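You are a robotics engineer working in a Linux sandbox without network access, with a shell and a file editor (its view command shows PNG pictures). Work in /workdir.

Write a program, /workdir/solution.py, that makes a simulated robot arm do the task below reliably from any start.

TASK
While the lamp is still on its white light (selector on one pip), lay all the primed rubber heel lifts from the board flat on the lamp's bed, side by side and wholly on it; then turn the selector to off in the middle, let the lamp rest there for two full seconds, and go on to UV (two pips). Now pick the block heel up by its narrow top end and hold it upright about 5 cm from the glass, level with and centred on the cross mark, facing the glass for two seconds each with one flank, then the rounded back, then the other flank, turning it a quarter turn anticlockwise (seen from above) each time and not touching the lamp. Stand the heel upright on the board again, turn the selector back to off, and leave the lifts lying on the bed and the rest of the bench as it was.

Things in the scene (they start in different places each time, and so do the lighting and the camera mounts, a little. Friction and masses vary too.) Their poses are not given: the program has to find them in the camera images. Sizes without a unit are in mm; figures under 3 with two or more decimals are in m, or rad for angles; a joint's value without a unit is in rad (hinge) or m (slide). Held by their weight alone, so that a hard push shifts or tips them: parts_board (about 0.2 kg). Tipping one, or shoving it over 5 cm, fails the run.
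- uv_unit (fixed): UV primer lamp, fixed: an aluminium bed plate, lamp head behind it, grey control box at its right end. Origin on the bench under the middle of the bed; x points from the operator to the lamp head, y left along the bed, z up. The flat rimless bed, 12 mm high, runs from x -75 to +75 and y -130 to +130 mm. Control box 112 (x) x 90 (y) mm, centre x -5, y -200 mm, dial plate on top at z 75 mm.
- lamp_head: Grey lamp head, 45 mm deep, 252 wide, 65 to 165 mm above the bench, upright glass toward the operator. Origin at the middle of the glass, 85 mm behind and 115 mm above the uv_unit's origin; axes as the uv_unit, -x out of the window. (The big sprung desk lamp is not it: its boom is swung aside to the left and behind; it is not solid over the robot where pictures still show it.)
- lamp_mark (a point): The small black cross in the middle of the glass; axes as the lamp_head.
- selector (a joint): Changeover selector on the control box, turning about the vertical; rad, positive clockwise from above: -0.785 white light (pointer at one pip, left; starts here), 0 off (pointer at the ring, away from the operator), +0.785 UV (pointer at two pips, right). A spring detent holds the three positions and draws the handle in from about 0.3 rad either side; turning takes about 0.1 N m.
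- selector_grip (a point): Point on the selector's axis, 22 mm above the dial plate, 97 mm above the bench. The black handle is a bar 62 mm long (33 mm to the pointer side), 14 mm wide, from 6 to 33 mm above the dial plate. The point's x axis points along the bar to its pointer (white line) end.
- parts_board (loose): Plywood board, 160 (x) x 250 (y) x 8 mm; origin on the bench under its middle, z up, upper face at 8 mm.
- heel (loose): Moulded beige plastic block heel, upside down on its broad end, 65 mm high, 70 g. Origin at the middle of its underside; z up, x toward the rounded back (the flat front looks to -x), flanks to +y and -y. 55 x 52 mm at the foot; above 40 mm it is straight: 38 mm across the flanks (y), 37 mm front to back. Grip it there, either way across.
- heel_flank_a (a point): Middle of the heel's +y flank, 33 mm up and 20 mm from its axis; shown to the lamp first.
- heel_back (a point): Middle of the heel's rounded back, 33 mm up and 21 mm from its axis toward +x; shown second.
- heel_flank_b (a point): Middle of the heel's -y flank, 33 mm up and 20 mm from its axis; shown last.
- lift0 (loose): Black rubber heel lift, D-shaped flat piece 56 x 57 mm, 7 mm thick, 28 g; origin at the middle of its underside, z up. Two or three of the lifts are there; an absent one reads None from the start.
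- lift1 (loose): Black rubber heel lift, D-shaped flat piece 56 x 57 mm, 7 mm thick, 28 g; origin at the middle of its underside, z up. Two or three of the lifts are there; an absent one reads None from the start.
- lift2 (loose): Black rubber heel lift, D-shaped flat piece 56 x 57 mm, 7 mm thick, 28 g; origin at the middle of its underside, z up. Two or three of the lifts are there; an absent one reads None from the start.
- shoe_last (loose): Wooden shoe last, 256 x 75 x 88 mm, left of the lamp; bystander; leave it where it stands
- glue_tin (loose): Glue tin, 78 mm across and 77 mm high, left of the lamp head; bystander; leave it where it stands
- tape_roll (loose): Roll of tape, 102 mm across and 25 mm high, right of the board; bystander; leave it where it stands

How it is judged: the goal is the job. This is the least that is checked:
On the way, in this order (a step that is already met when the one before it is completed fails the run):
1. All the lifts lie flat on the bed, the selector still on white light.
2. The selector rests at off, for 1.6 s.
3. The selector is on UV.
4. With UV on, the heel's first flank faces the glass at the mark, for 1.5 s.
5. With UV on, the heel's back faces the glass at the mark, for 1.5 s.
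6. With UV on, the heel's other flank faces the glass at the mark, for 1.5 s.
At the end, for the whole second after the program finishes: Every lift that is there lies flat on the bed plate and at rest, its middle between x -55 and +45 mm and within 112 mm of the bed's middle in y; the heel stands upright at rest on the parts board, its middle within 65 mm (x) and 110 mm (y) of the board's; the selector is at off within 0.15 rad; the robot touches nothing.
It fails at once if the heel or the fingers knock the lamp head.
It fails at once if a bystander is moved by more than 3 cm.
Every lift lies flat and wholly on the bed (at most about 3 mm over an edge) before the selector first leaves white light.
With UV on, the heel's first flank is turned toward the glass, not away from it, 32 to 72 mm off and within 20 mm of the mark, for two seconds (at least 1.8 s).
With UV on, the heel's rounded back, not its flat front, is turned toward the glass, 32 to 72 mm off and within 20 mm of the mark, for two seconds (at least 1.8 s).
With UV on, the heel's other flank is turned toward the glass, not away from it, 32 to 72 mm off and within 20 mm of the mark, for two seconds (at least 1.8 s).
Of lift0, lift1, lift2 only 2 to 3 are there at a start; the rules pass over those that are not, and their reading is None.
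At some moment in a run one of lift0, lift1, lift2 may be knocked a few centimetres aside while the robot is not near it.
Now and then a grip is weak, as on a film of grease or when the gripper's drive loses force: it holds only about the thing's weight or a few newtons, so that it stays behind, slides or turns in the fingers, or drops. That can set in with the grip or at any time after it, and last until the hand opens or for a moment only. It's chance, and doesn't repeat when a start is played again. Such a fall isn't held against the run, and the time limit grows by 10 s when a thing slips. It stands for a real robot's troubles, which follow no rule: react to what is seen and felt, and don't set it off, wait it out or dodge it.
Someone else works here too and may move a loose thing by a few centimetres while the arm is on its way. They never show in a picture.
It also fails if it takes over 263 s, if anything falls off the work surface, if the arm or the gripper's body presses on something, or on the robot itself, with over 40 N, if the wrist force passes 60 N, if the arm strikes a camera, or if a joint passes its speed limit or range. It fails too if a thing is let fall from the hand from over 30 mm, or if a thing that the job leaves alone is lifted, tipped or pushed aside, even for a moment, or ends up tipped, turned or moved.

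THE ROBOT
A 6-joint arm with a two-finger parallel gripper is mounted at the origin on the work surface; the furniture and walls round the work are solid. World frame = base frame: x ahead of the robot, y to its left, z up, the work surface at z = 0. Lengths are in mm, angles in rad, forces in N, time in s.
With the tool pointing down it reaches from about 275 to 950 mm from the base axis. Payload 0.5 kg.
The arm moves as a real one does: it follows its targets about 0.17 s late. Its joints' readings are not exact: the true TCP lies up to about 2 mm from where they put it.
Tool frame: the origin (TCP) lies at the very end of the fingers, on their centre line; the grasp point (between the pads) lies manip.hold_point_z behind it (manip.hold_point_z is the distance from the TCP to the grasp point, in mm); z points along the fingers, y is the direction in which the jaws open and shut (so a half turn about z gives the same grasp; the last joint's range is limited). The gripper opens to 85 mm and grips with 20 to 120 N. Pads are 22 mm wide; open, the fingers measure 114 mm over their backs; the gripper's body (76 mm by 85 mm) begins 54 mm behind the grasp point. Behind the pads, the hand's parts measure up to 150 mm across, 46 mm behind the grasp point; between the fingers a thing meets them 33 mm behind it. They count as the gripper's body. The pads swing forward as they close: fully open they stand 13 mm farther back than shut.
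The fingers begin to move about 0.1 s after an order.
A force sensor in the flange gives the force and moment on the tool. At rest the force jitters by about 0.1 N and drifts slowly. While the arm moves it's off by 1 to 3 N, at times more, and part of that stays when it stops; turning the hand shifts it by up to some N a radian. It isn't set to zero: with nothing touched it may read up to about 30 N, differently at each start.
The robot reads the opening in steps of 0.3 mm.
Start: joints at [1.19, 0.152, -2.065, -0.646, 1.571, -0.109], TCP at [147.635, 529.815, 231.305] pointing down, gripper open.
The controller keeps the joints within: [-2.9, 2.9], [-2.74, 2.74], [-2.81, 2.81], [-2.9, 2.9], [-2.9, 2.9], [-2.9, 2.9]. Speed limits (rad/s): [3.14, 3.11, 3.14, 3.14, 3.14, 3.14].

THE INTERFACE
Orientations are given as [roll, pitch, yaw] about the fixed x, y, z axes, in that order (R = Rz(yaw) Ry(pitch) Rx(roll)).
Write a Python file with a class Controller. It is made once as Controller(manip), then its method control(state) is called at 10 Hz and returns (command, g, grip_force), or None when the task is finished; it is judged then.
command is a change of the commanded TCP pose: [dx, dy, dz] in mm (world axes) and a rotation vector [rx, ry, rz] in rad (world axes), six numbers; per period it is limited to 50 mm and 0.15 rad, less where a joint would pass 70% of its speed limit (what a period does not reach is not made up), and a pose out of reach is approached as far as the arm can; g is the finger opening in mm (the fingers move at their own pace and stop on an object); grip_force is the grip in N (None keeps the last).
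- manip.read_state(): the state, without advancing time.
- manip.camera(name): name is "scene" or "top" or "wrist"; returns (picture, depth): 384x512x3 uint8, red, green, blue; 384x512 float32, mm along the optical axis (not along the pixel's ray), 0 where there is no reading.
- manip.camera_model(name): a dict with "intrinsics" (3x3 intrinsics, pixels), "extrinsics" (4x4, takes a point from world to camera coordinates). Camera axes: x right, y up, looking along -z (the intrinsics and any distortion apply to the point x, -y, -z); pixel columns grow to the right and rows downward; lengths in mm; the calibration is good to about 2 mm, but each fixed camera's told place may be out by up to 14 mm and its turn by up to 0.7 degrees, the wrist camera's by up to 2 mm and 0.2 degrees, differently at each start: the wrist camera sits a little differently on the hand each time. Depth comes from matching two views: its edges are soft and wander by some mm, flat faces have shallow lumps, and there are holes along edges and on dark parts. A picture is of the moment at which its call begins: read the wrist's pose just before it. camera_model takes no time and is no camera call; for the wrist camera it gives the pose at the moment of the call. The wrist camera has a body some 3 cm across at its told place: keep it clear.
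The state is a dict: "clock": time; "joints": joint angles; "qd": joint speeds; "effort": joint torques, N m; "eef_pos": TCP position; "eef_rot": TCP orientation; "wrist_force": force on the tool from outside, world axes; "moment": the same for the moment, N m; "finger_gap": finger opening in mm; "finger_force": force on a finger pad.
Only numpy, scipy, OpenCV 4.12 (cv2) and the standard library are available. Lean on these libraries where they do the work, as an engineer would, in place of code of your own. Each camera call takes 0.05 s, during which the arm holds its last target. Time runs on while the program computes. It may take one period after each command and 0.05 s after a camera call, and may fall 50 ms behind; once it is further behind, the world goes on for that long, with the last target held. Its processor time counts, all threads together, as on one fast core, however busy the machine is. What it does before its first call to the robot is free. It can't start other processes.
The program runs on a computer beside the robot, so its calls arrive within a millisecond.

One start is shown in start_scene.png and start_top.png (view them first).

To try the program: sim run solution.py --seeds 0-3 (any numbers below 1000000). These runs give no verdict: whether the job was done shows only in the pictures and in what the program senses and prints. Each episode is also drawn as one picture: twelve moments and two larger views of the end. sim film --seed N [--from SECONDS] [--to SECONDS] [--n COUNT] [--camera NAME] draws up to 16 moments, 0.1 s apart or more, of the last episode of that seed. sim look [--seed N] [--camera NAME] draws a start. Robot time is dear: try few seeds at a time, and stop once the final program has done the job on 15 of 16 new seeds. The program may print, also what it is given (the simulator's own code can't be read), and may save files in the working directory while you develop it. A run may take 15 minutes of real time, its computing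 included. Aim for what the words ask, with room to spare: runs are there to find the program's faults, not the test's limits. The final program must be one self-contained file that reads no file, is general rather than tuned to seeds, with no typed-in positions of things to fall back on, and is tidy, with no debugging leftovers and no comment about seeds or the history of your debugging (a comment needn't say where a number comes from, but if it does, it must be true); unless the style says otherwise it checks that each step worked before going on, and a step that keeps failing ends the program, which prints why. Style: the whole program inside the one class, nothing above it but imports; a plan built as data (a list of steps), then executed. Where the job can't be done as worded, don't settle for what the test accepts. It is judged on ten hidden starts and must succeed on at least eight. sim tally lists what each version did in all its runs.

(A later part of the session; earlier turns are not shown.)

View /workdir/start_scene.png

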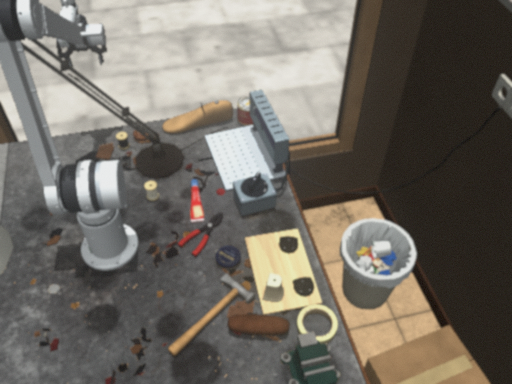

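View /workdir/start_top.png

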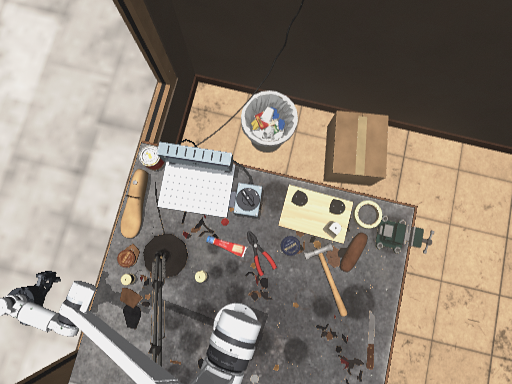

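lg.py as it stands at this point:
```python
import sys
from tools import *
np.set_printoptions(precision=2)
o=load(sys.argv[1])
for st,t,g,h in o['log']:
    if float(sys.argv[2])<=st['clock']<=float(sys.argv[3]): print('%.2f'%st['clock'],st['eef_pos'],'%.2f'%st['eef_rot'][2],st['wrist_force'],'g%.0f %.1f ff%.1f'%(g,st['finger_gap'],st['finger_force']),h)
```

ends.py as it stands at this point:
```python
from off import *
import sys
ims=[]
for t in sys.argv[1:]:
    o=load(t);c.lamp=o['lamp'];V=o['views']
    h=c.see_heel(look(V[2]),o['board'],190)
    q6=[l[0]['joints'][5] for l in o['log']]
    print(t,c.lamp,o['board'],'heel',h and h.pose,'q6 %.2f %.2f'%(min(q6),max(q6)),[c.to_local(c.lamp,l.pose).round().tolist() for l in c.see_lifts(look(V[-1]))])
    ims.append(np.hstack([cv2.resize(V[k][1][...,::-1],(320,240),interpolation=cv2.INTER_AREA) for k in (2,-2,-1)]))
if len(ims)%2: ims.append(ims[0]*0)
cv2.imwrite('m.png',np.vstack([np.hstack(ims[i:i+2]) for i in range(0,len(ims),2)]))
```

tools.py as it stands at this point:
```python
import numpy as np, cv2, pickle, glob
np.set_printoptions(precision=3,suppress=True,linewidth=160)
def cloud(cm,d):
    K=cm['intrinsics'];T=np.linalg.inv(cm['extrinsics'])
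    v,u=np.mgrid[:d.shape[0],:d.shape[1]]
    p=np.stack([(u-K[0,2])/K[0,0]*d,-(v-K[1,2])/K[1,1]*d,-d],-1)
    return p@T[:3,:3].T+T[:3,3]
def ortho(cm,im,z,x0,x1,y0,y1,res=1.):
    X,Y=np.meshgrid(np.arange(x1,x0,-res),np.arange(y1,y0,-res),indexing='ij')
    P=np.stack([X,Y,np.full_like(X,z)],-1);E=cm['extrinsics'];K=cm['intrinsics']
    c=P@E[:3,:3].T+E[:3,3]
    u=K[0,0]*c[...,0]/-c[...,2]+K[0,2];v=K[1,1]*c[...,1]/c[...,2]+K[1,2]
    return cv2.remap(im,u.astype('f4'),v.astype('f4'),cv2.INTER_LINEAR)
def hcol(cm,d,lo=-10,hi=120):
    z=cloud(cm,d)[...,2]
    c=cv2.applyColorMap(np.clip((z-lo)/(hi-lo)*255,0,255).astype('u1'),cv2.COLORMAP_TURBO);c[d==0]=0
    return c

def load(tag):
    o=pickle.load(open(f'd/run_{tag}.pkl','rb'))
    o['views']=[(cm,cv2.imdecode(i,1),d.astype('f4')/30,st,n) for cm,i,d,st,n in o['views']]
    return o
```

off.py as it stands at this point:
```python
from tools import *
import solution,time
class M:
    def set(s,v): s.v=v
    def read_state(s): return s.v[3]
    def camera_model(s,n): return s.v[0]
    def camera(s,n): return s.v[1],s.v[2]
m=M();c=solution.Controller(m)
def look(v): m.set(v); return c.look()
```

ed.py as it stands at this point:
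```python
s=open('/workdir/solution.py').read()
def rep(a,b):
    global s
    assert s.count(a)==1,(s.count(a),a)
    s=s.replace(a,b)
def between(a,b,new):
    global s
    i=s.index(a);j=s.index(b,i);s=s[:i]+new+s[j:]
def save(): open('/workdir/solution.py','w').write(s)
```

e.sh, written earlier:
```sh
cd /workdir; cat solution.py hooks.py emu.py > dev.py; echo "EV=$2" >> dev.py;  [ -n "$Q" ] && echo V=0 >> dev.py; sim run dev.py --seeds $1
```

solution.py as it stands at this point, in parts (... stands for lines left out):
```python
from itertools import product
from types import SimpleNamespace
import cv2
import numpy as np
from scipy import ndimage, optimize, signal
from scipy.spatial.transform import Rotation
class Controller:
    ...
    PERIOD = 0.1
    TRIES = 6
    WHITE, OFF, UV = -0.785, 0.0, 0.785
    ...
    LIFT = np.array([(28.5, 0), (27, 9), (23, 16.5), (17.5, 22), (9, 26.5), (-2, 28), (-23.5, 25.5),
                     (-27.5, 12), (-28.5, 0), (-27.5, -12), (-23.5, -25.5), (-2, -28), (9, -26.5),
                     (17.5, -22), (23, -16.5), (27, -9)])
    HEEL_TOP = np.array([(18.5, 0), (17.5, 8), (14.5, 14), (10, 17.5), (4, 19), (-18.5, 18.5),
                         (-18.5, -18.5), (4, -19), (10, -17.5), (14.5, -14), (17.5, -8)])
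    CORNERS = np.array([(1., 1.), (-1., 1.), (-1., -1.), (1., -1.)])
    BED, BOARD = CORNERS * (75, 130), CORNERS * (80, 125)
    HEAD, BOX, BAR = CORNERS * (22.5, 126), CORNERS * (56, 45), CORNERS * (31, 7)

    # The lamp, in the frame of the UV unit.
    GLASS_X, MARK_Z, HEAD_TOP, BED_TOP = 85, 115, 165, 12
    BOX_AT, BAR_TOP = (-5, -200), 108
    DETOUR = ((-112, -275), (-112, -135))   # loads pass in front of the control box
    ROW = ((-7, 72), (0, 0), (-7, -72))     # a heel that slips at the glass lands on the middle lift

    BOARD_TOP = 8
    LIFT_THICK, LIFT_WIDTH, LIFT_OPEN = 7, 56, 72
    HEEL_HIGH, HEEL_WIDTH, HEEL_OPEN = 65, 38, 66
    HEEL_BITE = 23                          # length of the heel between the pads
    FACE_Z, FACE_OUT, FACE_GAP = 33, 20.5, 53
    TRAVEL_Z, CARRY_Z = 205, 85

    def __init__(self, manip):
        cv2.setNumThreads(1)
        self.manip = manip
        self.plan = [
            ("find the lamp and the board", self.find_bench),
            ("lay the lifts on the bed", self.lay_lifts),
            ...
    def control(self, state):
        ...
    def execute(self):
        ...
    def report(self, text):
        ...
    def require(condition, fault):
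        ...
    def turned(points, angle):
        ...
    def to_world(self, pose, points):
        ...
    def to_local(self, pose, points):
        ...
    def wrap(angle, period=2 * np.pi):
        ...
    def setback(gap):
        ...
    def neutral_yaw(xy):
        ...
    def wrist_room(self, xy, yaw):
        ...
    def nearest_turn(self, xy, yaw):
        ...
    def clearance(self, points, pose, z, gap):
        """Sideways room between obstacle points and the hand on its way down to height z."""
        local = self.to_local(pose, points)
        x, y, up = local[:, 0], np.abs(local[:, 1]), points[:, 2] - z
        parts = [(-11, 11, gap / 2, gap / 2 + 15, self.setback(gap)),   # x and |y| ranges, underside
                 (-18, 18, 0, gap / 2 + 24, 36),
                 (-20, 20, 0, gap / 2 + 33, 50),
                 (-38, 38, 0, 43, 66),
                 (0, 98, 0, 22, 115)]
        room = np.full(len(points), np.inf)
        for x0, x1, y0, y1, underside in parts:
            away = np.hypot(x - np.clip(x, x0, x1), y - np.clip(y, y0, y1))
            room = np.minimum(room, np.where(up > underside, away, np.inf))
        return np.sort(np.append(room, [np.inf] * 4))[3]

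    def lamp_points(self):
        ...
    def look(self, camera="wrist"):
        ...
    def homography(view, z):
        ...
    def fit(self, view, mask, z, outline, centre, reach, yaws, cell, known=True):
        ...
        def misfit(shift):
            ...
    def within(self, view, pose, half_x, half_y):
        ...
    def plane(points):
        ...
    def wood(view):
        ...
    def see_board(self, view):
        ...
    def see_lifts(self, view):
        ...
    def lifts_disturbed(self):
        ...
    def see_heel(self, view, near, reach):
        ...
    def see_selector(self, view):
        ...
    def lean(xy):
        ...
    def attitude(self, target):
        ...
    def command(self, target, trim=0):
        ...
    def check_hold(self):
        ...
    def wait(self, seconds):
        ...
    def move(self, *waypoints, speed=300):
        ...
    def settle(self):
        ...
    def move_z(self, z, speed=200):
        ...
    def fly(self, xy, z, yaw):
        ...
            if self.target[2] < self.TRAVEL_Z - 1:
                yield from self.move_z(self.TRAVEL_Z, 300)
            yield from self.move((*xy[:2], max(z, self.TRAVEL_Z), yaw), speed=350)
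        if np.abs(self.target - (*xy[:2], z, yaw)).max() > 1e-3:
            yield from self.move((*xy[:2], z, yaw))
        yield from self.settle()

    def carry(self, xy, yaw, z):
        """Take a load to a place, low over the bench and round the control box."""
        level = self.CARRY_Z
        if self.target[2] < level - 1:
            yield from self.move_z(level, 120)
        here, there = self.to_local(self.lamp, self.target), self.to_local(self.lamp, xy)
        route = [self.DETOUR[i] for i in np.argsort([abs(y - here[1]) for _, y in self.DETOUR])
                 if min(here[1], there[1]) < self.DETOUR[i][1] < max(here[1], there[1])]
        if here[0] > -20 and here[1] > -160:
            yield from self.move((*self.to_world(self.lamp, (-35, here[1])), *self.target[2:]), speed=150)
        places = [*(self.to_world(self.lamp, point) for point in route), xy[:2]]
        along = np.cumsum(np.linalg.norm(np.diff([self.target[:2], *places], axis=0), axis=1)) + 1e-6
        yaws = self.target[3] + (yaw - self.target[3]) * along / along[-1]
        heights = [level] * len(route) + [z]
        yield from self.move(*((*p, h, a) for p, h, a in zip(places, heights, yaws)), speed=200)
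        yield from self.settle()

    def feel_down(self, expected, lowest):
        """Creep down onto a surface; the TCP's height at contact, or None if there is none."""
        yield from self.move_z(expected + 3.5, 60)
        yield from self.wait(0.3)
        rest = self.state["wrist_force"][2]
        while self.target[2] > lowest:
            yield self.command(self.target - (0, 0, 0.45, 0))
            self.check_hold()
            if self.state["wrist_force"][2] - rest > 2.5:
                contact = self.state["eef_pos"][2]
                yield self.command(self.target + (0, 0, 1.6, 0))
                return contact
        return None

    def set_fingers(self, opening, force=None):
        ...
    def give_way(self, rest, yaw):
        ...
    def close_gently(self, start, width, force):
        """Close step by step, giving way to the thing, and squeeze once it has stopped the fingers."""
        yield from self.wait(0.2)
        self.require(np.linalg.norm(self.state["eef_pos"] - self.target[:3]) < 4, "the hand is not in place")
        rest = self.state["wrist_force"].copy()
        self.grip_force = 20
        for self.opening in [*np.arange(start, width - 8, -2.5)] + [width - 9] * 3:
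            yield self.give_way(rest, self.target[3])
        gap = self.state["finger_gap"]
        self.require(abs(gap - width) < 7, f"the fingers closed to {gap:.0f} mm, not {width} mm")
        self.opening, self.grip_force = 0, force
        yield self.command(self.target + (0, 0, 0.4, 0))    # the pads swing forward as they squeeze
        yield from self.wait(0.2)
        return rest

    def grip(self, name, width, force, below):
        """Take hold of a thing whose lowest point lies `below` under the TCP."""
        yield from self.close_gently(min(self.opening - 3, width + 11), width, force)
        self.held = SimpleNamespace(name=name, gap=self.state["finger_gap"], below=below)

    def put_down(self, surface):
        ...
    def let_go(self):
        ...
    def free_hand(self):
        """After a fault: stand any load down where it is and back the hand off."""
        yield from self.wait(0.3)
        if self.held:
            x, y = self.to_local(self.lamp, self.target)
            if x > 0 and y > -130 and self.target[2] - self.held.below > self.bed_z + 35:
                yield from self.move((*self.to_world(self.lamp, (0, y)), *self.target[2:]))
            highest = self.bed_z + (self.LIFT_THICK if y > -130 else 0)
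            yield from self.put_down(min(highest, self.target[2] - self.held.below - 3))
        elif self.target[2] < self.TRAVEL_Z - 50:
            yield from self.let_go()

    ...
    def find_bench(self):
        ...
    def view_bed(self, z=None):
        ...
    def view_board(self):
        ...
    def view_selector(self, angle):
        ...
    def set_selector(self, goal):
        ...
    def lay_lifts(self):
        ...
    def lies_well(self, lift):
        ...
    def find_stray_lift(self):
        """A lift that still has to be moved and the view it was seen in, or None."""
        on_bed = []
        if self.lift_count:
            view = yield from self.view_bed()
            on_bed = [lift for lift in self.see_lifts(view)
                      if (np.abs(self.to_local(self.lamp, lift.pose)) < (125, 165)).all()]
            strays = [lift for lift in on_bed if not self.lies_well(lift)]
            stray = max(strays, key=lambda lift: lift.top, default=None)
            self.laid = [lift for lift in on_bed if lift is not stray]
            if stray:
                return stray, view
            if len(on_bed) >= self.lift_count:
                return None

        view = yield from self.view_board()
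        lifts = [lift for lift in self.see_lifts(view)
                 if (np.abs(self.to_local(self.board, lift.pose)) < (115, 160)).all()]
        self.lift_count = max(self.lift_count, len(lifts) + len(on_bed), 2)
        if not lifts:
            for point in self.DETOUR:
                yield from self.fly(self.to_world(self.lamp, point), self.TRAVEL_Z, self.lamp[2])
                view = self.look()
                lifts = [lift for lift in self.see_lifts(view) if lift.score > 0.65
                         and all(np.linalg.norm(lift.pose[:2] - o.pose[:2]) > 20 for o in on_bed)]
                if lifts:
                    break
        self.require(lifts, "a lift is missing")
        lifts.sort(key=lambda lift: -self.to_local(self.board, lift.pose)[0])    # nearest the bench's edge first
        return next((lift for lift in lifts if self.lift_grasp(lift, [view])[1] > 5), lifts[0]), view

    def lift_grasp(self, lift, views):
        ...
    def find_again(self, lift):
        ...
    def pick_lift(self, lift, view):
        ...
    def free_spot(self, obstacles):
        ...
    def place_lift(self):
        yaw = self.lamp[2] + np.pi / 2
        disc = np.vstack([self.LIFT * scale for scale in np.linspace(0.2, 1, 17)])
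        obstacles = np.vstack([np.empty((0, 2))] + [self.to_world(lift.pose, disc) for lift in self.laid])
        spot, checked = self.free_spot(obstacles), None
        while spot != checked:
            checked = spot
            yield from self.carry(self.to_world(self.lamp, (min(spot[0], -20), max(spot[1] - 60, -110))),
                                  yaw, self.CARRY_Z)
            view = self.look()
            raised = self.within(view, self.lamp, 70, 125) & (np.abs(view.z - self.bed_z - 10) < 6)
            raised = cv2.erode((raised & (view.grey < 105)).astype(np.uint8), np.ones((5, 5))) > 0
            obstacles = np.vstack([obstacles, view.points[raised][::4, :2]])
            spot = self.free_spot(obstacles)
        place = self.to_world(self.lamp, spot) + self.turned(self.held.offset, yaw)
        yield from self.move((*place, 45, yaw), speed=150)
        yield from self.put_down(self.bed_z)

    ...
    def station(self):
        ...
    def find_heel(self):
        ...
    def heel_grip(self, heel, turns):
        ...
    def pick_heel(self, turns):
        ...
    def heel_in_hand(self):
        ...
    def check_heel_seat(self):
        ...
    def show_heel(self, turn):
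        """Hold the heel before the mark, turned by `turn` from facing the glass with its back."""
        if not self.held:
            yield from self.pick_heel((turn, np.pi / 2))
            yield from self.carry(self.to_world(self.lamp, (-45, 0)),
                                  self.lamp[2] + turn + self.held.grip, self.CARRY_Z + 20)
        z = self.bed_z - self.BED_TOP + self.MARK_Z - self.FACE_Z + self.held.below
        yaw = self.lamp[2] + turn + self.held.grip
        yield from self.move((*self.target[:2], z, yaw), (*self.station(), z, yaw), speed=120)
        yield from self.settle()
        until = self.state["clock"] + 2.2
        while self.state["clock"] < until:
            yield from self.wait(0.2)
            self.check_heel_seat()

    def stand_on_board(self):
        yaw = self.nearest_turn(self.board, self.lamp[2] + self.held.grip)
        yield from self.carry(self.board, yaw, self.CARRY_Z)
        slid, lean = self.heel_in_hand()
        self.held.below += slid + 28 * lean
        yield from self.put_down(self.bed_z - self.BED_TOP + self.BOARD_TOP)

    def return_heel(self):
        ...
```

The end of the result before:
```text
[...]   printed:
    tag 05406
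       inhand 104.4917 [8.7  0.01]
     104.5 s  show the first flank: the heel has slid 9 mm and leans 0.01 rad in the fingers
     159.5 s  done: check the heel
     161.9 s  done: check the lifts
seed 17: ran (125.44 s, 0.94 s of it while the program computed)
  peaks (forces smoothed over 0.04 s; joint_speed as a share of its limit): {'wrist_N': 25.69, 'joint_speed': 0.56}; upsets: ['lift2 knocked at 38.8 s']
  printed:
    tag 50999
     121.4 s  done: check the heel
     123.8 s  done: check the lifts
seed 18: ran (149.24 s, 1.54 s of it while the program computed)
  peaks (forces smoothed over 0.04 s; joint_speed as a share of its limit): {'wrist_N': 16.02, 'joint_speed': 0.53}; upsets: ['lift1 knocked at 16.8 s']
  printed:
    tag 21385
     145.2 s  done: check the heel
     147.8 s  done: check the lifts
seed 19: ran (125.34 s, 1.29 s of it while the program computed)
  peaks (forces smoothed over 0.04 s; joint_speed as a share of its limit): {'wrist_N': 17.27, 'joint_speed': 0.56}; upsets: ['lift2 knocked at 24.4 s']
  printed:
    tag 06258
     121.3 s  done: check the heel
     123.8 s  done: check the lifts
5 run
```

```bash
cd /workdir; python3 lg.py 05406 102.3 107.5; python3 lg.py 60926 128.8 131;  python3 lg.py 05406 117 120 | head -30; python3 ends.py 60926 48532 67845 05406 50999 21385 06258 09595 41363 47904
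```

View /workdir/m.png

```text
102.39 [ 350.15 -348.7    50.63] -0.07 [-0.53  2.37  4.8 ] g46 66.1 ff0.0 None
102.49 [ 350.16 -348.73   50.66] -0.07 [-0.76  2.37  4.75] g44 53.0 ff0.0 None
102.59 [ 350.17 -348.74   50.66] -0.07 [-0.61  2.68  4.82] g42 46.7 ff0.0 None
102.69 [ 350.11 -348.64   50.41] -0.07 [-0.9   2.12  4.88] g39 43.9 ff0.0 None
102.79 [ 350.07 -348.59   50.23] -0.07 [-0.46  2.39  4.8 ] g36 41.5 ff0.0 None
102.89 [ 350.03 -348.63   50.22] -0.07 [-0.43  2.15  5.27] g34 39.1 ff0.1 None
102.99 [ 350.07 -348.73   50.37] -0.07 [-4.43  6.85 15.18] g32 37.6 ff19.9 None
103.09 [ 350.12 -348.76   50.34] -0.07 [-0.17  2.55  6.93] g29 37.6 ff20.5 None
103.19 [ 350.04 -348.7    50.29] -0.07 [-0.75  2.39  5.12] g29 38.2 ff5.4 None
103.29 [ 350.06 -348.72   50.31] -0.07 [-0.59  2.47  4.66] g29 38.5 ff3.2 None
103.39 [ 350.06 -348.72   50.3 ] -0.07 [-0.74  2.56  5.05] g0 38.5 ff3.2 None
103.49 [ 350.06 -348.71   50.31] -0.07 [-0.58  2.32  5.24] g0 38.5 ff3.2 None
103.59 [ 350.05 -348.7    50.29] -0.07 [-0.62  2.46  5.07] g0 38.5 ff3.2 None
103.69 [ 350.01 -348.67   50.26] -0.07 [-0.33  1.91  5.61] g0 38.5 ff3.3 heel
103.79 [ 349.89 -348.53   50.12] -0.07 [-0.38  1.71  5.45] g0 38.5 ff3.3 heel
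103.89 [ 349.68 -348.27   49.87] -0.07 [-0.8   1.65  5.63] g0 38.5 ff3.2 heel
103.99 [ 349.4  -347.89   50.41] -0.07 [-1.09  2.19  4.55] g0 38.5 ff2.3 heel
104.09 [ 349.55 -348.08   52.92] -0.07 [-0.58  2.35  4.75] g0 38.2 ff1.8 heel
104.19 [ 349.71 -348.28   55.87] -0.07 [-0.8   2.35  4.45] g0 37.9 ff3.1 heel
104.29 [ 349.76 -348.35   58.24] -0.07 [-1.21  2.54  4.73] g0 37.6 ff3.2 heel
104.39 [ 349.76 -348.35   59.57] -0.07 [-0.93  2.3   4.39] g0 37.3 ff3.2 heel
104.49 [ 349.74 -348.33   59.97] -0.07 [-0.85  1.95  4.41] g0 37.3 ff3.2 heel
104.64 [ 349.72 -348.3    59.95] -0.07 [-1.12  1.88  5.32] g0 37.3 ff3.2 heel
104.74 [ 349.7  -348.28   59.93] -0.07 [-0.93  2.17  5.38] g0 37.3 ff3.3 heel
104.84 [ 349.69 -348.26   59.92] -0.07 [-0.96  1.83  5.18] g0 37.3 ff3.3 heel
104.94 [ 349.67 -348.25   59.91] -0.07 [-0.66  1.95  4.76] g0 37.3 ff3.3 heel
105.04 [ 349.67 -348.22   59.92] -0.07 [-1.03  1.89  4.68] g0 37.3 ff3.3 heel
105.14 [ 349.67 -348.15   60.08] -0.07 [-1.22  2.3   4.66] g0 37.3 ff3.1 heel
105.24 [ 349.71 -348.18   60.27] -0.07 [-0.93  2.07  4.78] g0 37.3 ff2.9 heel
105.34 [ 349.72 -348.21   60.39] -0.07 [-0.71  2.34  4.42] g0 37.3 ff3.1 heel
105.44 [ 349.71 -348.19   60.46] -0.07 [-0.78  1.93  4.2 ] g0 37.3 ff3.2 heel
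105.54 [ 349.7  -348.21   60.51] -0.07 [-0.9   1.97  4.74] g0 37.3 ff3.2 heel
105.64 [ 349.72 -348.21   60.52] -0.07 [-0.98  2.18  4.54] g0 37.3 ff3.2 heel
105.74 [ 349.75 -348.2    60.52] -0.07 [-1.    1.95  4.65] g0 37.3 ff3.2 heel
105.84 [ 349.74 -348.2    60.5 ] -0.07 [-1.16  2.01  4.72] g0 37.3 ff3.2 heel
105.94 [ 349.76 -348.2    60.5 ] -0.07 [-1.11  2.28  4.81] g0 37.3 ff3.2 heel
106.04 [ 349.96 -348.37   60.65] -0.07 [-1.33  2.71  4.41] g0 37.3 ff3.2 heel
106.14 [ 350.31 -348.79   61.02] -0.07 [-0.94  2.75  5.04] g0 37.3 ff3.2 heel
106.24 [ 350.41 -348.9    60.52] -0.07 [-1.03  2.83  5.6 ] g0 37.3 ff3.9 heel
106.34 [ 350.28 -348.74   59.35] -0.07 [-0.75  3.68  6.17] g0 37.3 ff5.4 heel
106.44 [ 350.16 -348.57   58.31] -0.07 [-0.81  2.87  5.25] g0 37.6 ff3.2 heel
106.54 [ 350.12 -348.54   57.62] -0.07 [-1.13  2.82  5.52] g0 37.6 ff3.2 heel
106.64 [ 350.12 -348.55   57.08] -0.07 [-1.24  2.82  5.08] g0 37.6 ff3.2 heel
106.74 [ 350.16 -348.57   56.63] -0.07 [-1.1   3.02  5.38] g0 37.9 ff3.2 heel
106.84 [ 350.16 -348.58   56.16] -0.07 [-0.8   3.02  5.33] g0 37.9 ff3.2 heel
106.94 [ 350.16 -348.59   55.7 ] -0.07 [-0.97  3.29  5.4 ] g0 37.9 ff3.2 heel
107.04 [ 350.17 -348.61   55.25] -0.07 [-1.03  3.36  5.41] g0 37.9 ff3.1 heel
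107.14 [ 350.21 -348.63   54.81] -0.07 [-0.9   2.94  5.33] g0 37.9 ff3.1 heel
107.24 [ 350.2  -348.63   54.37] -0.07 [-0.72  2.85  5.58] g0 37.9 ff3.2 heel
107.34 [ 350.21 -348.66   53.92] -0.07 [-0.99  3.    5.2 ] g0 37.9 ff3.2 heel
107.44 [ 350.23 -348.68   53.48] -0.07 [-0.68  2.92  5.65] g0 38.2 ff3.2 heel
128.88 [ 354.66 -375.62   50.51] 0.10 [ 3.81 12.4  -2.46] g36 41.5 ff0.0 None
128.98 [ 354.71 -375.73   50.56] 0.10 [ 3.81 11.71 -1.65] g34 39.1 ff0.2 None
129.08 [ 354.77 -375.8    50.68] 0.10 [-0.51 16.69  8.31] g32 37.6 ff19.8 None
129.18 [ 354.82 -375.82   50.67] 0.10 [ 4.79 12.6   0.42] g29 37.6 ff20.9 None
129.28 [ 354.79 -375.82   50.66] 0.10 [ 3.95 11.76 -1.87] g29 38.2 ff5.2 None
129.38 [ 354.77 -375.81   50.66] 0.10 [ 3.65 12.07 -2.  ] g29 38.5 ff2.7 None
129.48 [ 354.76 -375.81   50.63] 0.10 [ 3.65 11.92 -2.29] g0 38.5 ff2.5 None
129.58 [ 354.78 -375.82   50.64] 0.10 [ 3.78 12.16 -2.25] g0 38.5 ff2.5 None
129.68 [ 354.75 -375.81   50.63] 0.10 [ 3.7  12.26 -2.17] g0 38.5 ff2.5 None
129.78 [ 354.72 -375.75   50.58] 0.10 [ 3.77 11.75 -1.59] g0 38.5 ff2.5 heel
129.88 [ 354.61 -375.6    50.44] 0.10 [ 4.25 11.56 -1.36] g0 38.5 ff2.5 heel
129.98 [ 354.41 -375.34   50.21] 0.10 [ 3.73 11.53 -1.76] g0 38.5 ff2.5 heel
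130.08 [ 354.14 -374.97   50.69] 0.10 [ 3.83 12.39 -2.55] g0 38.5 ff1.5 heel
130.18 [ 354.28 -375.15   53.17] 0.10 [ 3.61 12.82 -2.6 ] g0 38.2 ff1.5 heel
130.28 [ 354.38 -375.27   56.09] 0.10 [ 3.67 12.8  -2.87] g0 37.9 ff2.4 heel
130.38 [ 354.48 -375.4    58.55] 0.10 [ 4.14 13.26 -2.35] g0 37.6 ff2.5 heel
130.48 [ 354.5  -375.42   59.91] 0.10 [ 4.04 12.61 -2.77] g0 37.3 ff2.5 heel
130.58 [ 354.45 -375.37   60.27] 0.10 [ 3.65 12.81 -2.83] g0 37.3 ff2.5 heel
130.73 [ 354.4  -375.31   60.24] 0.10 [ 3.94 12.97 -2.39] g0 37.3 ff2.5 heel
130.83 [ 354.42 -375.3    60.23] 0.10 [ 4.09 13.07 -2.55] g0 37.3 ff2.5 heel
130.93 [ 354.41 -375.29   60.23] 0.10 [ 4.07 12.95 -2.21] g0 37.3 ff2.5 heel
117.04 [ 348.84 -349.17   90.89] -0.07 [-0.99  2.61  5.65] g66 66.1 ff0.0 None
117.19 [ 348.68 -348.95   90.47] -0.07 [-0.74  2.12  5.3 ] g66 66.1 ff0.0 None
117.29 [ 348.79 -348.76   89.73] -0.07 [-0.61  2.06  5.23] g66 66.1 ff0.0 None
117.39 [ 348.95 -348.76   87.84] -0.07 [-0.78  2.    4.84] g66 66.1 ff0.0 None
117.49 [ 349.07 -348.76   84.04] -0.07 [-1.02  2.17  5.86] g66 66.1 ff0.0 None
117.59 [ 349.21 -348.71   78.15] -0.07 [-1.09  2.57  5.22] g66 66.1 ff0.0 None
117.69 [ 349.32 -348.55   70.73] -0.07 [-0.63  1.77  4.63] g66 66.1 ff0.0 None
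117.79 [ 349.4  -348.31   63.14] -0.07 [-0.99  2.26  4.65] g66 66.1 ff0.0 None
117.89 [ 349.5  -348.19   57.01] -0.07 [-1.25  2.92  4.37] g66 66.1 ff0.0 None
117.99 [ 349.71 -348.2    53.  ] -0.07 [-1.23  2.81  4.72] g66 66.1 ff0.0 None
118.09 [ 349.85 -348.28   51.02] -0.07 [-0.83  2.57  4.8 ] g66 66.1 ff0.0 None
118.19 [ 349.97 -348.47   50.57] -0.07 [-0.85  2.56  4.96] g49 66.1 ff0.0 None
118.29 [ 350.07 -348.58   50.65] -0.07 [-0.87  2.62  5.08] g46 66.1 ff0.0 None
118.39 [ 350.11 -348.59   50.67] -0.07 [-0.44  2.68  4.89] g44 53.0 ff0.0 None
118.49 [ 350.1  -348.6    50.67] -0.07 [-0.76  2.26  5.17] g42 46.7 ff0.0 None
118.59 [ 350.03 -348.52   50.42] -0.07 [-0.55  2.69  5.07] g39 43.9 ff0.0 None
118.69 [ 350.   -348.45   50.25] -0.07 [-0.46  2.65  5.05] g36 41.5 ff0.0 None
118.79 [ 349.98 -348.45   50.23] -0.07 [-0.84  2.59  4.9 ] g34 39.1 ff0.0 None
118.89 [ 350.04 -348.57   50.37] -0.07 [-4.27  6.74 14.94] g32 37.6 ff19.9 None
118.99 [ 350.03 -348.57   50.37] -0.07 [-4.08  6.59 14.74] g29 37.6 ff19.9 None
119.09 [ 350.05 -348.57   50.38] -0.07 [-4.42  6.29 15.08] g29 37.6 ff19.9 None
119.19 [ 350.02 -348.56   50.36] -0.07 [-4.3   6.53 14.71] g29 37.6 ff19.9 None
119.29 [ 350.04 -348.58   50.38] -0.07 [-4.08  6.79 15.11] g0 37.6 ff19.9 None
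119.39 [ 350.08 -348.62   50.49] -0.07 [-9.49 11.64 29.88] g0 36.7 ff44.9 None
119.49 [ 350.08 -348.62   50.49] -0.07 [-9.07 11.75 29.85] g0 36.7 ff44.9 None
119.59 [ 350.07 -348.62   50.48] -0.07 [-8.94 11.71 29.94] g0 36.7 ff44.9 heel
119.69 [ 350.07 -348.62   50.48] -0.07 [-9.2  11.85 30.03] g0 36.7 ff44.9 heel
119.79 [ 350.04 -348.59   50.54] -0.07 [-5.96  8.19 18.66] g0 36.7 ff43.7 heel
119.89 [ 349.83 -348.29   50.64] -0.07 [-0.3   1.71  5.89] g0 36.7 ff44.8 heel
119.99 [ 349.29 -347.56   51.59] -0.07 [-1.22  2.92  4.42] g0 36.7 ff44.9 heel
60926 [468.324 138.287  -0.285] [ 410.969 -311.511   -0.208] heel [ 355.313 -373.558    0.165] q6 -2.73 2.06 [[-1.0, 1.0], [-7.0, 71.0], [-7.0, -72.0]]
48532 [479.208 134.14   -0.237] [ 397.196 -299.84    -0.374] heel [ 384.335 -235.337    5.378] q6 -1.29 2.00 [[-1.0, 20.0], [-7.0, 82.0]]
67845 [476.35  137.365  -0.25 ] [ 412.264 -280.39    -0.257] heel [ 390.245 -208.415    5.843] q6 -1.38 2.02 [[40.0, 60.0], [-1.0, 1.0], [-8.0, -71.0]]
05406 [476.699 128.918  -0.185] [ 406.291 -307.292   -0.347] heel [ 350.436 -347.233    6.212] q6 -1.47 1.93 [[-2.0, 1.0], [-8.0, 72.0], [-9.0, -71.0]]
50999 [476.205 128.67   -0.283] [ 387.445 -302.986   -0.237] heel [ 332.986 -357.093    6.096] q6 -1.25 2.04 [[-5.0, 71.0], [-38.0, -8.0]]
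21385 [484.42  156.083  -0.214] [ 388.338 -301.833   -0.179] heel [ 365.259 -229.901    0.179] q6 -1.37 2.02 [[-2.0, 0.0], [-8.0, 73.0], [-9.0, -71.0]]
06258 [468.959 131.423  -0.283] [ 387.7   -289.244   -0.261] heel [ 415.275 -359.478    0.052] q6 -1.24 2.05 [[-7.0, 73.0], [-20.0, -16.0]]
09595 [477.418 155.324  -0.198] [ 400.524 -284.904   -0.237] heel [ 457.621 -235.76     5.574] q6 -1.39 2.00 [[-0.0, 70.0], [-2.0, -72.0], [-26.0, 16.0]]
41363 [475.471 136.949  -0.185] [ 411.129 -279.558   -0.253] heel [ 470.704 -222.723    5.357] q6 -1.45 1.95 [[-1.0, 73.0], [-2.0, 1.0], [-2.0, -67.0]]
47904 [463.928 144.426  -0.161] [ 391.167 -300.894   -0.185] heel [ 365.387 -239.047    5.336] q6 -1.35 1.94 [[-1.0, 71.0], [-2.0, -0.0]]
```

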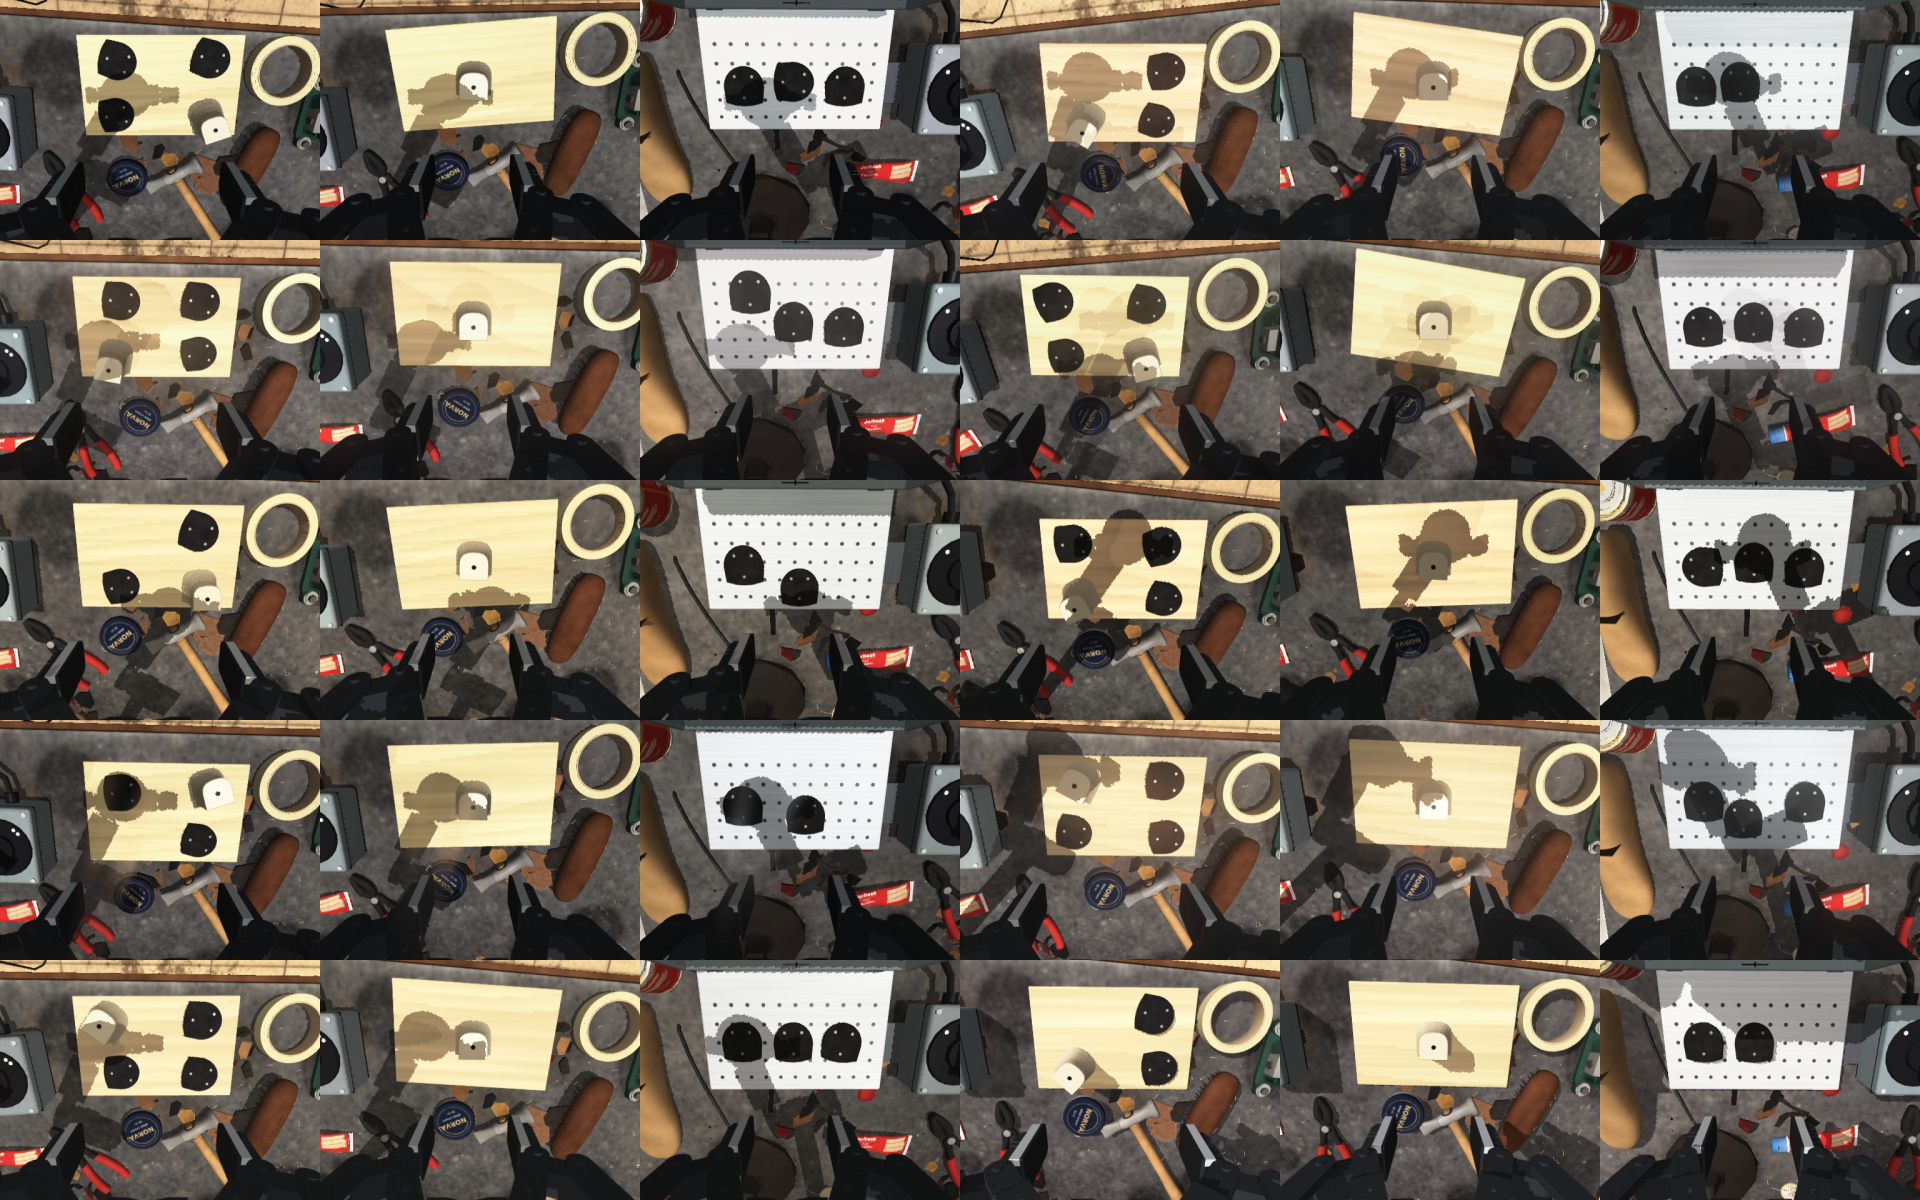

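```bash
cd /workdir; cat > weak.py <<'E'
from tools import *
import sys
for f in (sys.argv[1:] or [f[6:11] for f in sorted(glob.glob('d/run_*'))]):
    o=pickle.load(open(f'd/run_{f}.pkl','rb'));L=o['log'];n=0;ev=[];prev=None;cur=None
    for i,(st,t,g,h) in enumerate(L):
        closed=g==0 and i>2 and L[i-2][2]==0
        if g==0 and L[i-1][2]!=0: n+=1;t0=st['clock']
        if closed and st['finger_force']<15:
            if cur is None: cur=[h,round(st['clock']-t0,1),round(st['clock'],1),0,round(st['finger_force'],1),round(st['finger_gap'],1)];ev.append(cur)
            cur[3]+=1
        else: cur=None
    print(f,n,ev)
E
python3 weak.py; python3 - <<'E'
from off import *
o=load('60926');c.lamp=o['lamp']
for k in range(2,24):
    V=o['views'][k];L=c.see_lifts(look(V));print(k,V[3]['clock'],[(c.to_local(c.lamp,l.pose).round(),round(l.top,1),round(l.tilt,2),round(float(l.score),2)) for l in L])
E
```

```text
05406 8 [[None, 0.2, 103.6, 62, 3.2, 38.5]]
06258 6 []
09595 7 []
21385 7 []
41363 7 []
47904 6 []
48532 6 []
50999 6 []
60926 9 [[None, 0.2, 129.7, 62, 2.5, 38.5]]
67845 7 []
2 5.65 [(array([ 121., -518.]), np.float64(18.1), np.float64(0.02), 0.93), (array([ 108., -380.]), np.float64(18.7), np.float64(0.01), 0.93), (array([  24., -380.]), np.float64(18.2), np.float64(0.02), 0.92)]
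3 8.1417 [(array([ 122., -520.]), np.float64(18.4), np.float64(0.01), 0.93), (array([ 109., -382.]), np.float64(19.1), np.float64(0.01), 0.92)]
4 9.8917 [(array([ 122., -520.]), np.float64(18.3), np.float64(0.0), 0.94)]
5 19.8417 []
6 27.7917 [(array([46., 19.]), np.float64(22.2), np.float64(0.01), 0.92)]
7 32.5083 [(array([46., 19.]), np.float64(22.2), np.float64(0.0), 0.93)]
8 34.1583 [(array([45., 19.]), np.float64(22.2), np.float64(0.01), 0.94)]
9 43.4083 []
10 51.4583 [(array([-1.,  0.]), np.float64(22.2), np.float64(0.0), 0.93)]
11 54.0083 [(array([ 108., -380.]), np.float64(18.8), np.float64(0.01), 0.94), (array([  24., -381.]), np.float64(18.4), np.float64(0.01), 0.92)]
12 56.375 [(array([ 108., -380.]), np.float64(18.2), np.float64(0.01), 0.93), (array([  24., -381.]), np.float64(17.9), np.float64(0.01), 0.93)]
13 58.125 [(array([ 108., -381.]), np.float64(18.2), np.float64(0.01), 0.94)]
14 67.875 []
15 75.825 [(array([-1.,  1.]), np.float64(22.2), np.float64(0.02), 0.93), (array([-7., 71.]), np.float64(22.7), np.float64(0.01), 0.94)]
16 78.075 [(array([  24., -381.]), np.float64(18.3), np.float64(0.01), 0.92)]
17 80.425 [(array([  23., -381.]), np.float64(18.0), np.float64(0.01), 0.93)]
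18 82.175 [(array([  23., -382.]), np.float64(18.0), np.float64(0.0), 0.93)]
19 91.525 []
20 99.475 [(array([-1.,  1.]), np.float64(22.2), np.float64(0.01), 0.93), (array([-7., 71.]), np.float64(22.7), np.float64(0.01), 0.93), (array([ -7., -72.]), np.float64(21.6), np.float64(0.02), 0.93)]
21 102.0833 [(array([ -5., -73.]), np.float64(22.7), np.float64(0.01), 0.88)]
22 105.5333 []
23 109.2833 [(array([ -4., -74.]), np.float64(22.8), np.float64(0.0), 0.93)]
```

```bash
cd /workdir; python3 - <<'E'
from ed import *
rep("(-20, 20, 0, gap / 2 + 33, 50)","(-20, 20, 0, gap / 8 + 65, 52)")
rep("DETOUR = ((-112, -275), (-112, -135))","DETOUR = ((-112, -288), (-112, -122))")
rep("    TRAVEL_Z, CARRY_Z = 205, 85\n","    TRAVEL_Z = 205                          # height of the empty hand, above the lamp head\n    CARRY_Z = {\"lift\": 85, \"heel\": 75}      # a lift clears the standing heel, the heel the loose tools\n")
between("    def carry(self","    def feel_down",'''    def carry(self, xy, yaw):
        """Take the load to a place, low over the bench and round the control box."""
        level = self.CARRY_Z[self.held.name]
        if self.target[2] < level - 1:
            yield from self.move_z(level, 120)
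        yield from self.back_from_glass()
        if self.target[2] > level + 1:
            yield from self.move_z(level, 120)
        here, there = self.to_local(self.lamp, self.target)[1], self.to_local(self.lamp, xy)[1]
        route = [point for point in self.DETOUR if min(here, there) < point[1] < max(here, there)]
        route.sort(key=lambda point: abs(point[1] - here))
        places = [*(self.to_world(self.lamp, point) for point in route), xy[:2]]
        along = np.cumsum(np.linalg.norm(np.diff([self.target[:2], *places], axis=0), axis=1)) + 1e-6
        yaws = self.target[3] + (yaw - self.target[3]) * along / along[-1]
        yield from self.move(*((*place, level, turn) for place, turn in zip(places, yaws)), speed=200)
        yield from self.settle()

    def back_from_glass(self):
        """Over the bed, draw back to where the hand can turn and sink without meeting the lamp head."""
        x, y = self.to_local(self.lamp, self.target)
        if x > self.CLEAR_X + 1 and y > -160:
            yield from self.move((*self.to_world(self.lamp, (self.CLEAR_X, y)), *self.target[2:]), speed=120)

''')
rep("    BOX_AT, BAR_TOP","    CLEAR_X = -4                            # up to here the hand's widest parts clear the glass\n    BOX_AT, BAR_TOP")
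rep('''            x, y = self.to_local(self.lamp, self.target)
            if x > 0 and y > -130 and self.target[2] - self.held.below > self.bed_z + 35:
                yield from self.move((*self.to_world(self.lamp, (0, y)), *self.target[2:]))
            highest = self.bed_z + (self.LIFT_THICK if y > -130 else 0)
''','''            if self.target[2] - self.held.below > self.bed_z + 35:
                yield from self.back_from_glass()
            highest = self.bed_z + self.LIFT_THICK * (self.to_local(self.lamp, self.target)[1] > -130)
''')
rep('''            yield from self.carry(self.to_world(self.lamp, (min(spot[0], -20), max(spot[1] - 60, -110))),
                                  yaw, self.CARRY_Z)''','''            short_of_spot = (min(spot[0], -20), max(spot[1] - 60, -110))
            yield from self.carry(self.to_world(self.lamp, short_of_spot), yaw)''')
rep('''            yield from self.carry(self.to_world(self.lamp, (-45, 0)),
                                  self.lamp[2] + turn + self.held.grip, self.CARRY_Z + 20)
''','''            yield from self.carry(self.to_world(self.lamp, (self.CLEAR_X, 0)),
                                  self.lamp[2] + turn + self.held.grip)
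''')
rep('''        yield from self.move((*self.target[:2], z, yaw), (*self.station(), z, yaw), speed=120)
''','''        if self.target[2] < z - 10:
            yield from self.move_z(z, 120)
        yield from self.move((*self.station(), z, yaw), speed=120)
''')
rep("self.carry(self.board, yaw, self.CARRY_Z)","self.carry(self.board, yaw)")
rep("self.target + (0, 0, 0.4, 0)","self.target + (0, 0, force / 60, 0)")
rep('''        yield from self.close_gently(min(self.opening - 3, width + 11), width, force)
        self.held = SimpleNamespace(name=name, gap=self.state["finger_gap"], below=below)
''','''        start, z = self.opening, self.target[2]
        for _ in range(3):
            yield from self.close_gently(min(start - 3, width + 11), width, force)
            if self.state["finger_force"] > force / 3:
                self.held = SimpleNamespace(name=name, gap=self.state["finger_gap"], below=below)
                return
            self.report(f"the grip on the {name} is weak, gripping again")
            yield from self.set_fingers(start)
            yield from self.move_z(z)
        raise RuntimeError(f"the grip on the {name} stays weak")
''')
rep('''            for point in self.DETOUR:
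                yield from self.fly(self.to_world(self.lamp, point), self.TRAVEL_Z, self.lamp[2])
''','''            around_board = self.to_world(self.board, [(10, 0), (-60, -40)])
            for place in [*around_board, *self.to_world(self.lamp, [*self.DETOUR, (-30, 120)])]:
                yield from self.fly(place, 230, self.lamp[2])
''')
save()
E
python3 - <<'E'
from off import *
for f in sorted(glob.glob('d/run_*')):
    o=load(f[6:11]);c.lamp=o['lamp']
    for k,V in enumerate(o['views']):
        if V[4]!='wrist' or V[3]['eef_pos'][2]<190: continue
        for l in c.see_lifts(look(V)):
            if l.score<.8 or not(14<l.top<24): print(f,k,c.to_local(c.lamp,l.pose),c.to_local(o['board'],l.pose),l.top,l.score)
E
rm d/run*; Q=1 bash e.sh 17 "[('heel',lambda L,z,s:L[1]>-215),('heel',lambda L,z,s:-60>L[0]>-100 and L[1]>-100),('heel',lambda L,z,s:L[0]>10 and z>118)]"; Q=1 bash e.sh 19 "[('lift',lambda L,z,s:L[1]>-310),('heel',lambda L,z,s:L[1]>-300),('heel',lambda L,z,s:L[1]>-150)]"
```

```text
seed 17: ran (159.73 s, 1.88 s of it while the program computed)
  peaks (forces smoothed over 0.04 s; joint_speed as a share of its limit): {'wrist_N': 26.83, 'joint_speed': 0.54}; upsets: ['lift2 knocked at 38.8 s']
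  printed:
    tag 50999
       3.6 s  done: find the lamp and the board
      51.4 s  done: lay the lifts on the bed
      61.2 s  done: turn the selector to off
      63.7 s  done: let the lamp rest
      72.1 s  done: turn the selector to UV
    EMU drop 84.8917 [-111.45 -210.24] 75.77819042179995
      85.6 s  show the first flank: the heel slipped out of the fingers
       inhand 100.9417 [0.77 0.53]
    EMU drop 119.15 [-79.   -84.82] 76.1172989286883
     119.8 s  show the first flank: the heel slipped out of the fingers
     131.6 s  show the first flank: the heel is nowhere to be seen standing upright
     140.5 s  show the first flank: the heel is nowhere to be seen standing upright
     149.3 s  show the first flank: the heel is nowhere to be seen standing upright
     158.3 s  show the first flank: the heel is nowhere to be seen standing upright
     158.3 s  stopped, could not show the first flank: the heel is nowhere to be seen standing upright
seed 17 drawn, picture: /workdir/pics/film_30_17.png
1 run
seed 19: ran (155.82 s, 0.72 s of it while the program computed)
  peaks (forces smoothed over 0.04 s; joint_speed as a share of its limit): {'wrist_N': 16.93, 'joint_speed': 0.54}; upsets: ['lift2 knocked at 19.0 s']
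  printed:
    tag 06258
       3.4 s  done: find the lamp and the board
    EMU drop 16.4 [ -63.38 -309.58] 84.72490960664348
      17.1 s  lay the lifts on the bed: the lift slipped out of the fingers
      73.5 s  done: lay the lifts on the bed
      83.3 s  done: turn the selector to off
      85.8 s  done: let the lamp rest
      94.2 s  done: turn the selector to UV
    EMU drop 106.6167 [ -94.99 -299.87] 74.5096954571897
     107.3 s  show the first flank: the heel slipped out of the fingers
     118.4 s  show the first flank: the heel is nowhere to be seen standing upright
     127.5 s  show the first flank: the heel is nowhere to be seen standing upright
     136.4 s  show the first flank: the heel is nowhere to be seen standing upright
     145.4 s  show the first flank: the heel is nowhere to be seen standing upright
     154.3 s  show the first flank: the heel is nowhere to be seen standing upright
     154.3 s  stopped, could not show the first flank: the heel is nowhere to be seen standing upright
seed 19 drawn, picture: /workdir/pics/film_31_19.png
1 run
```

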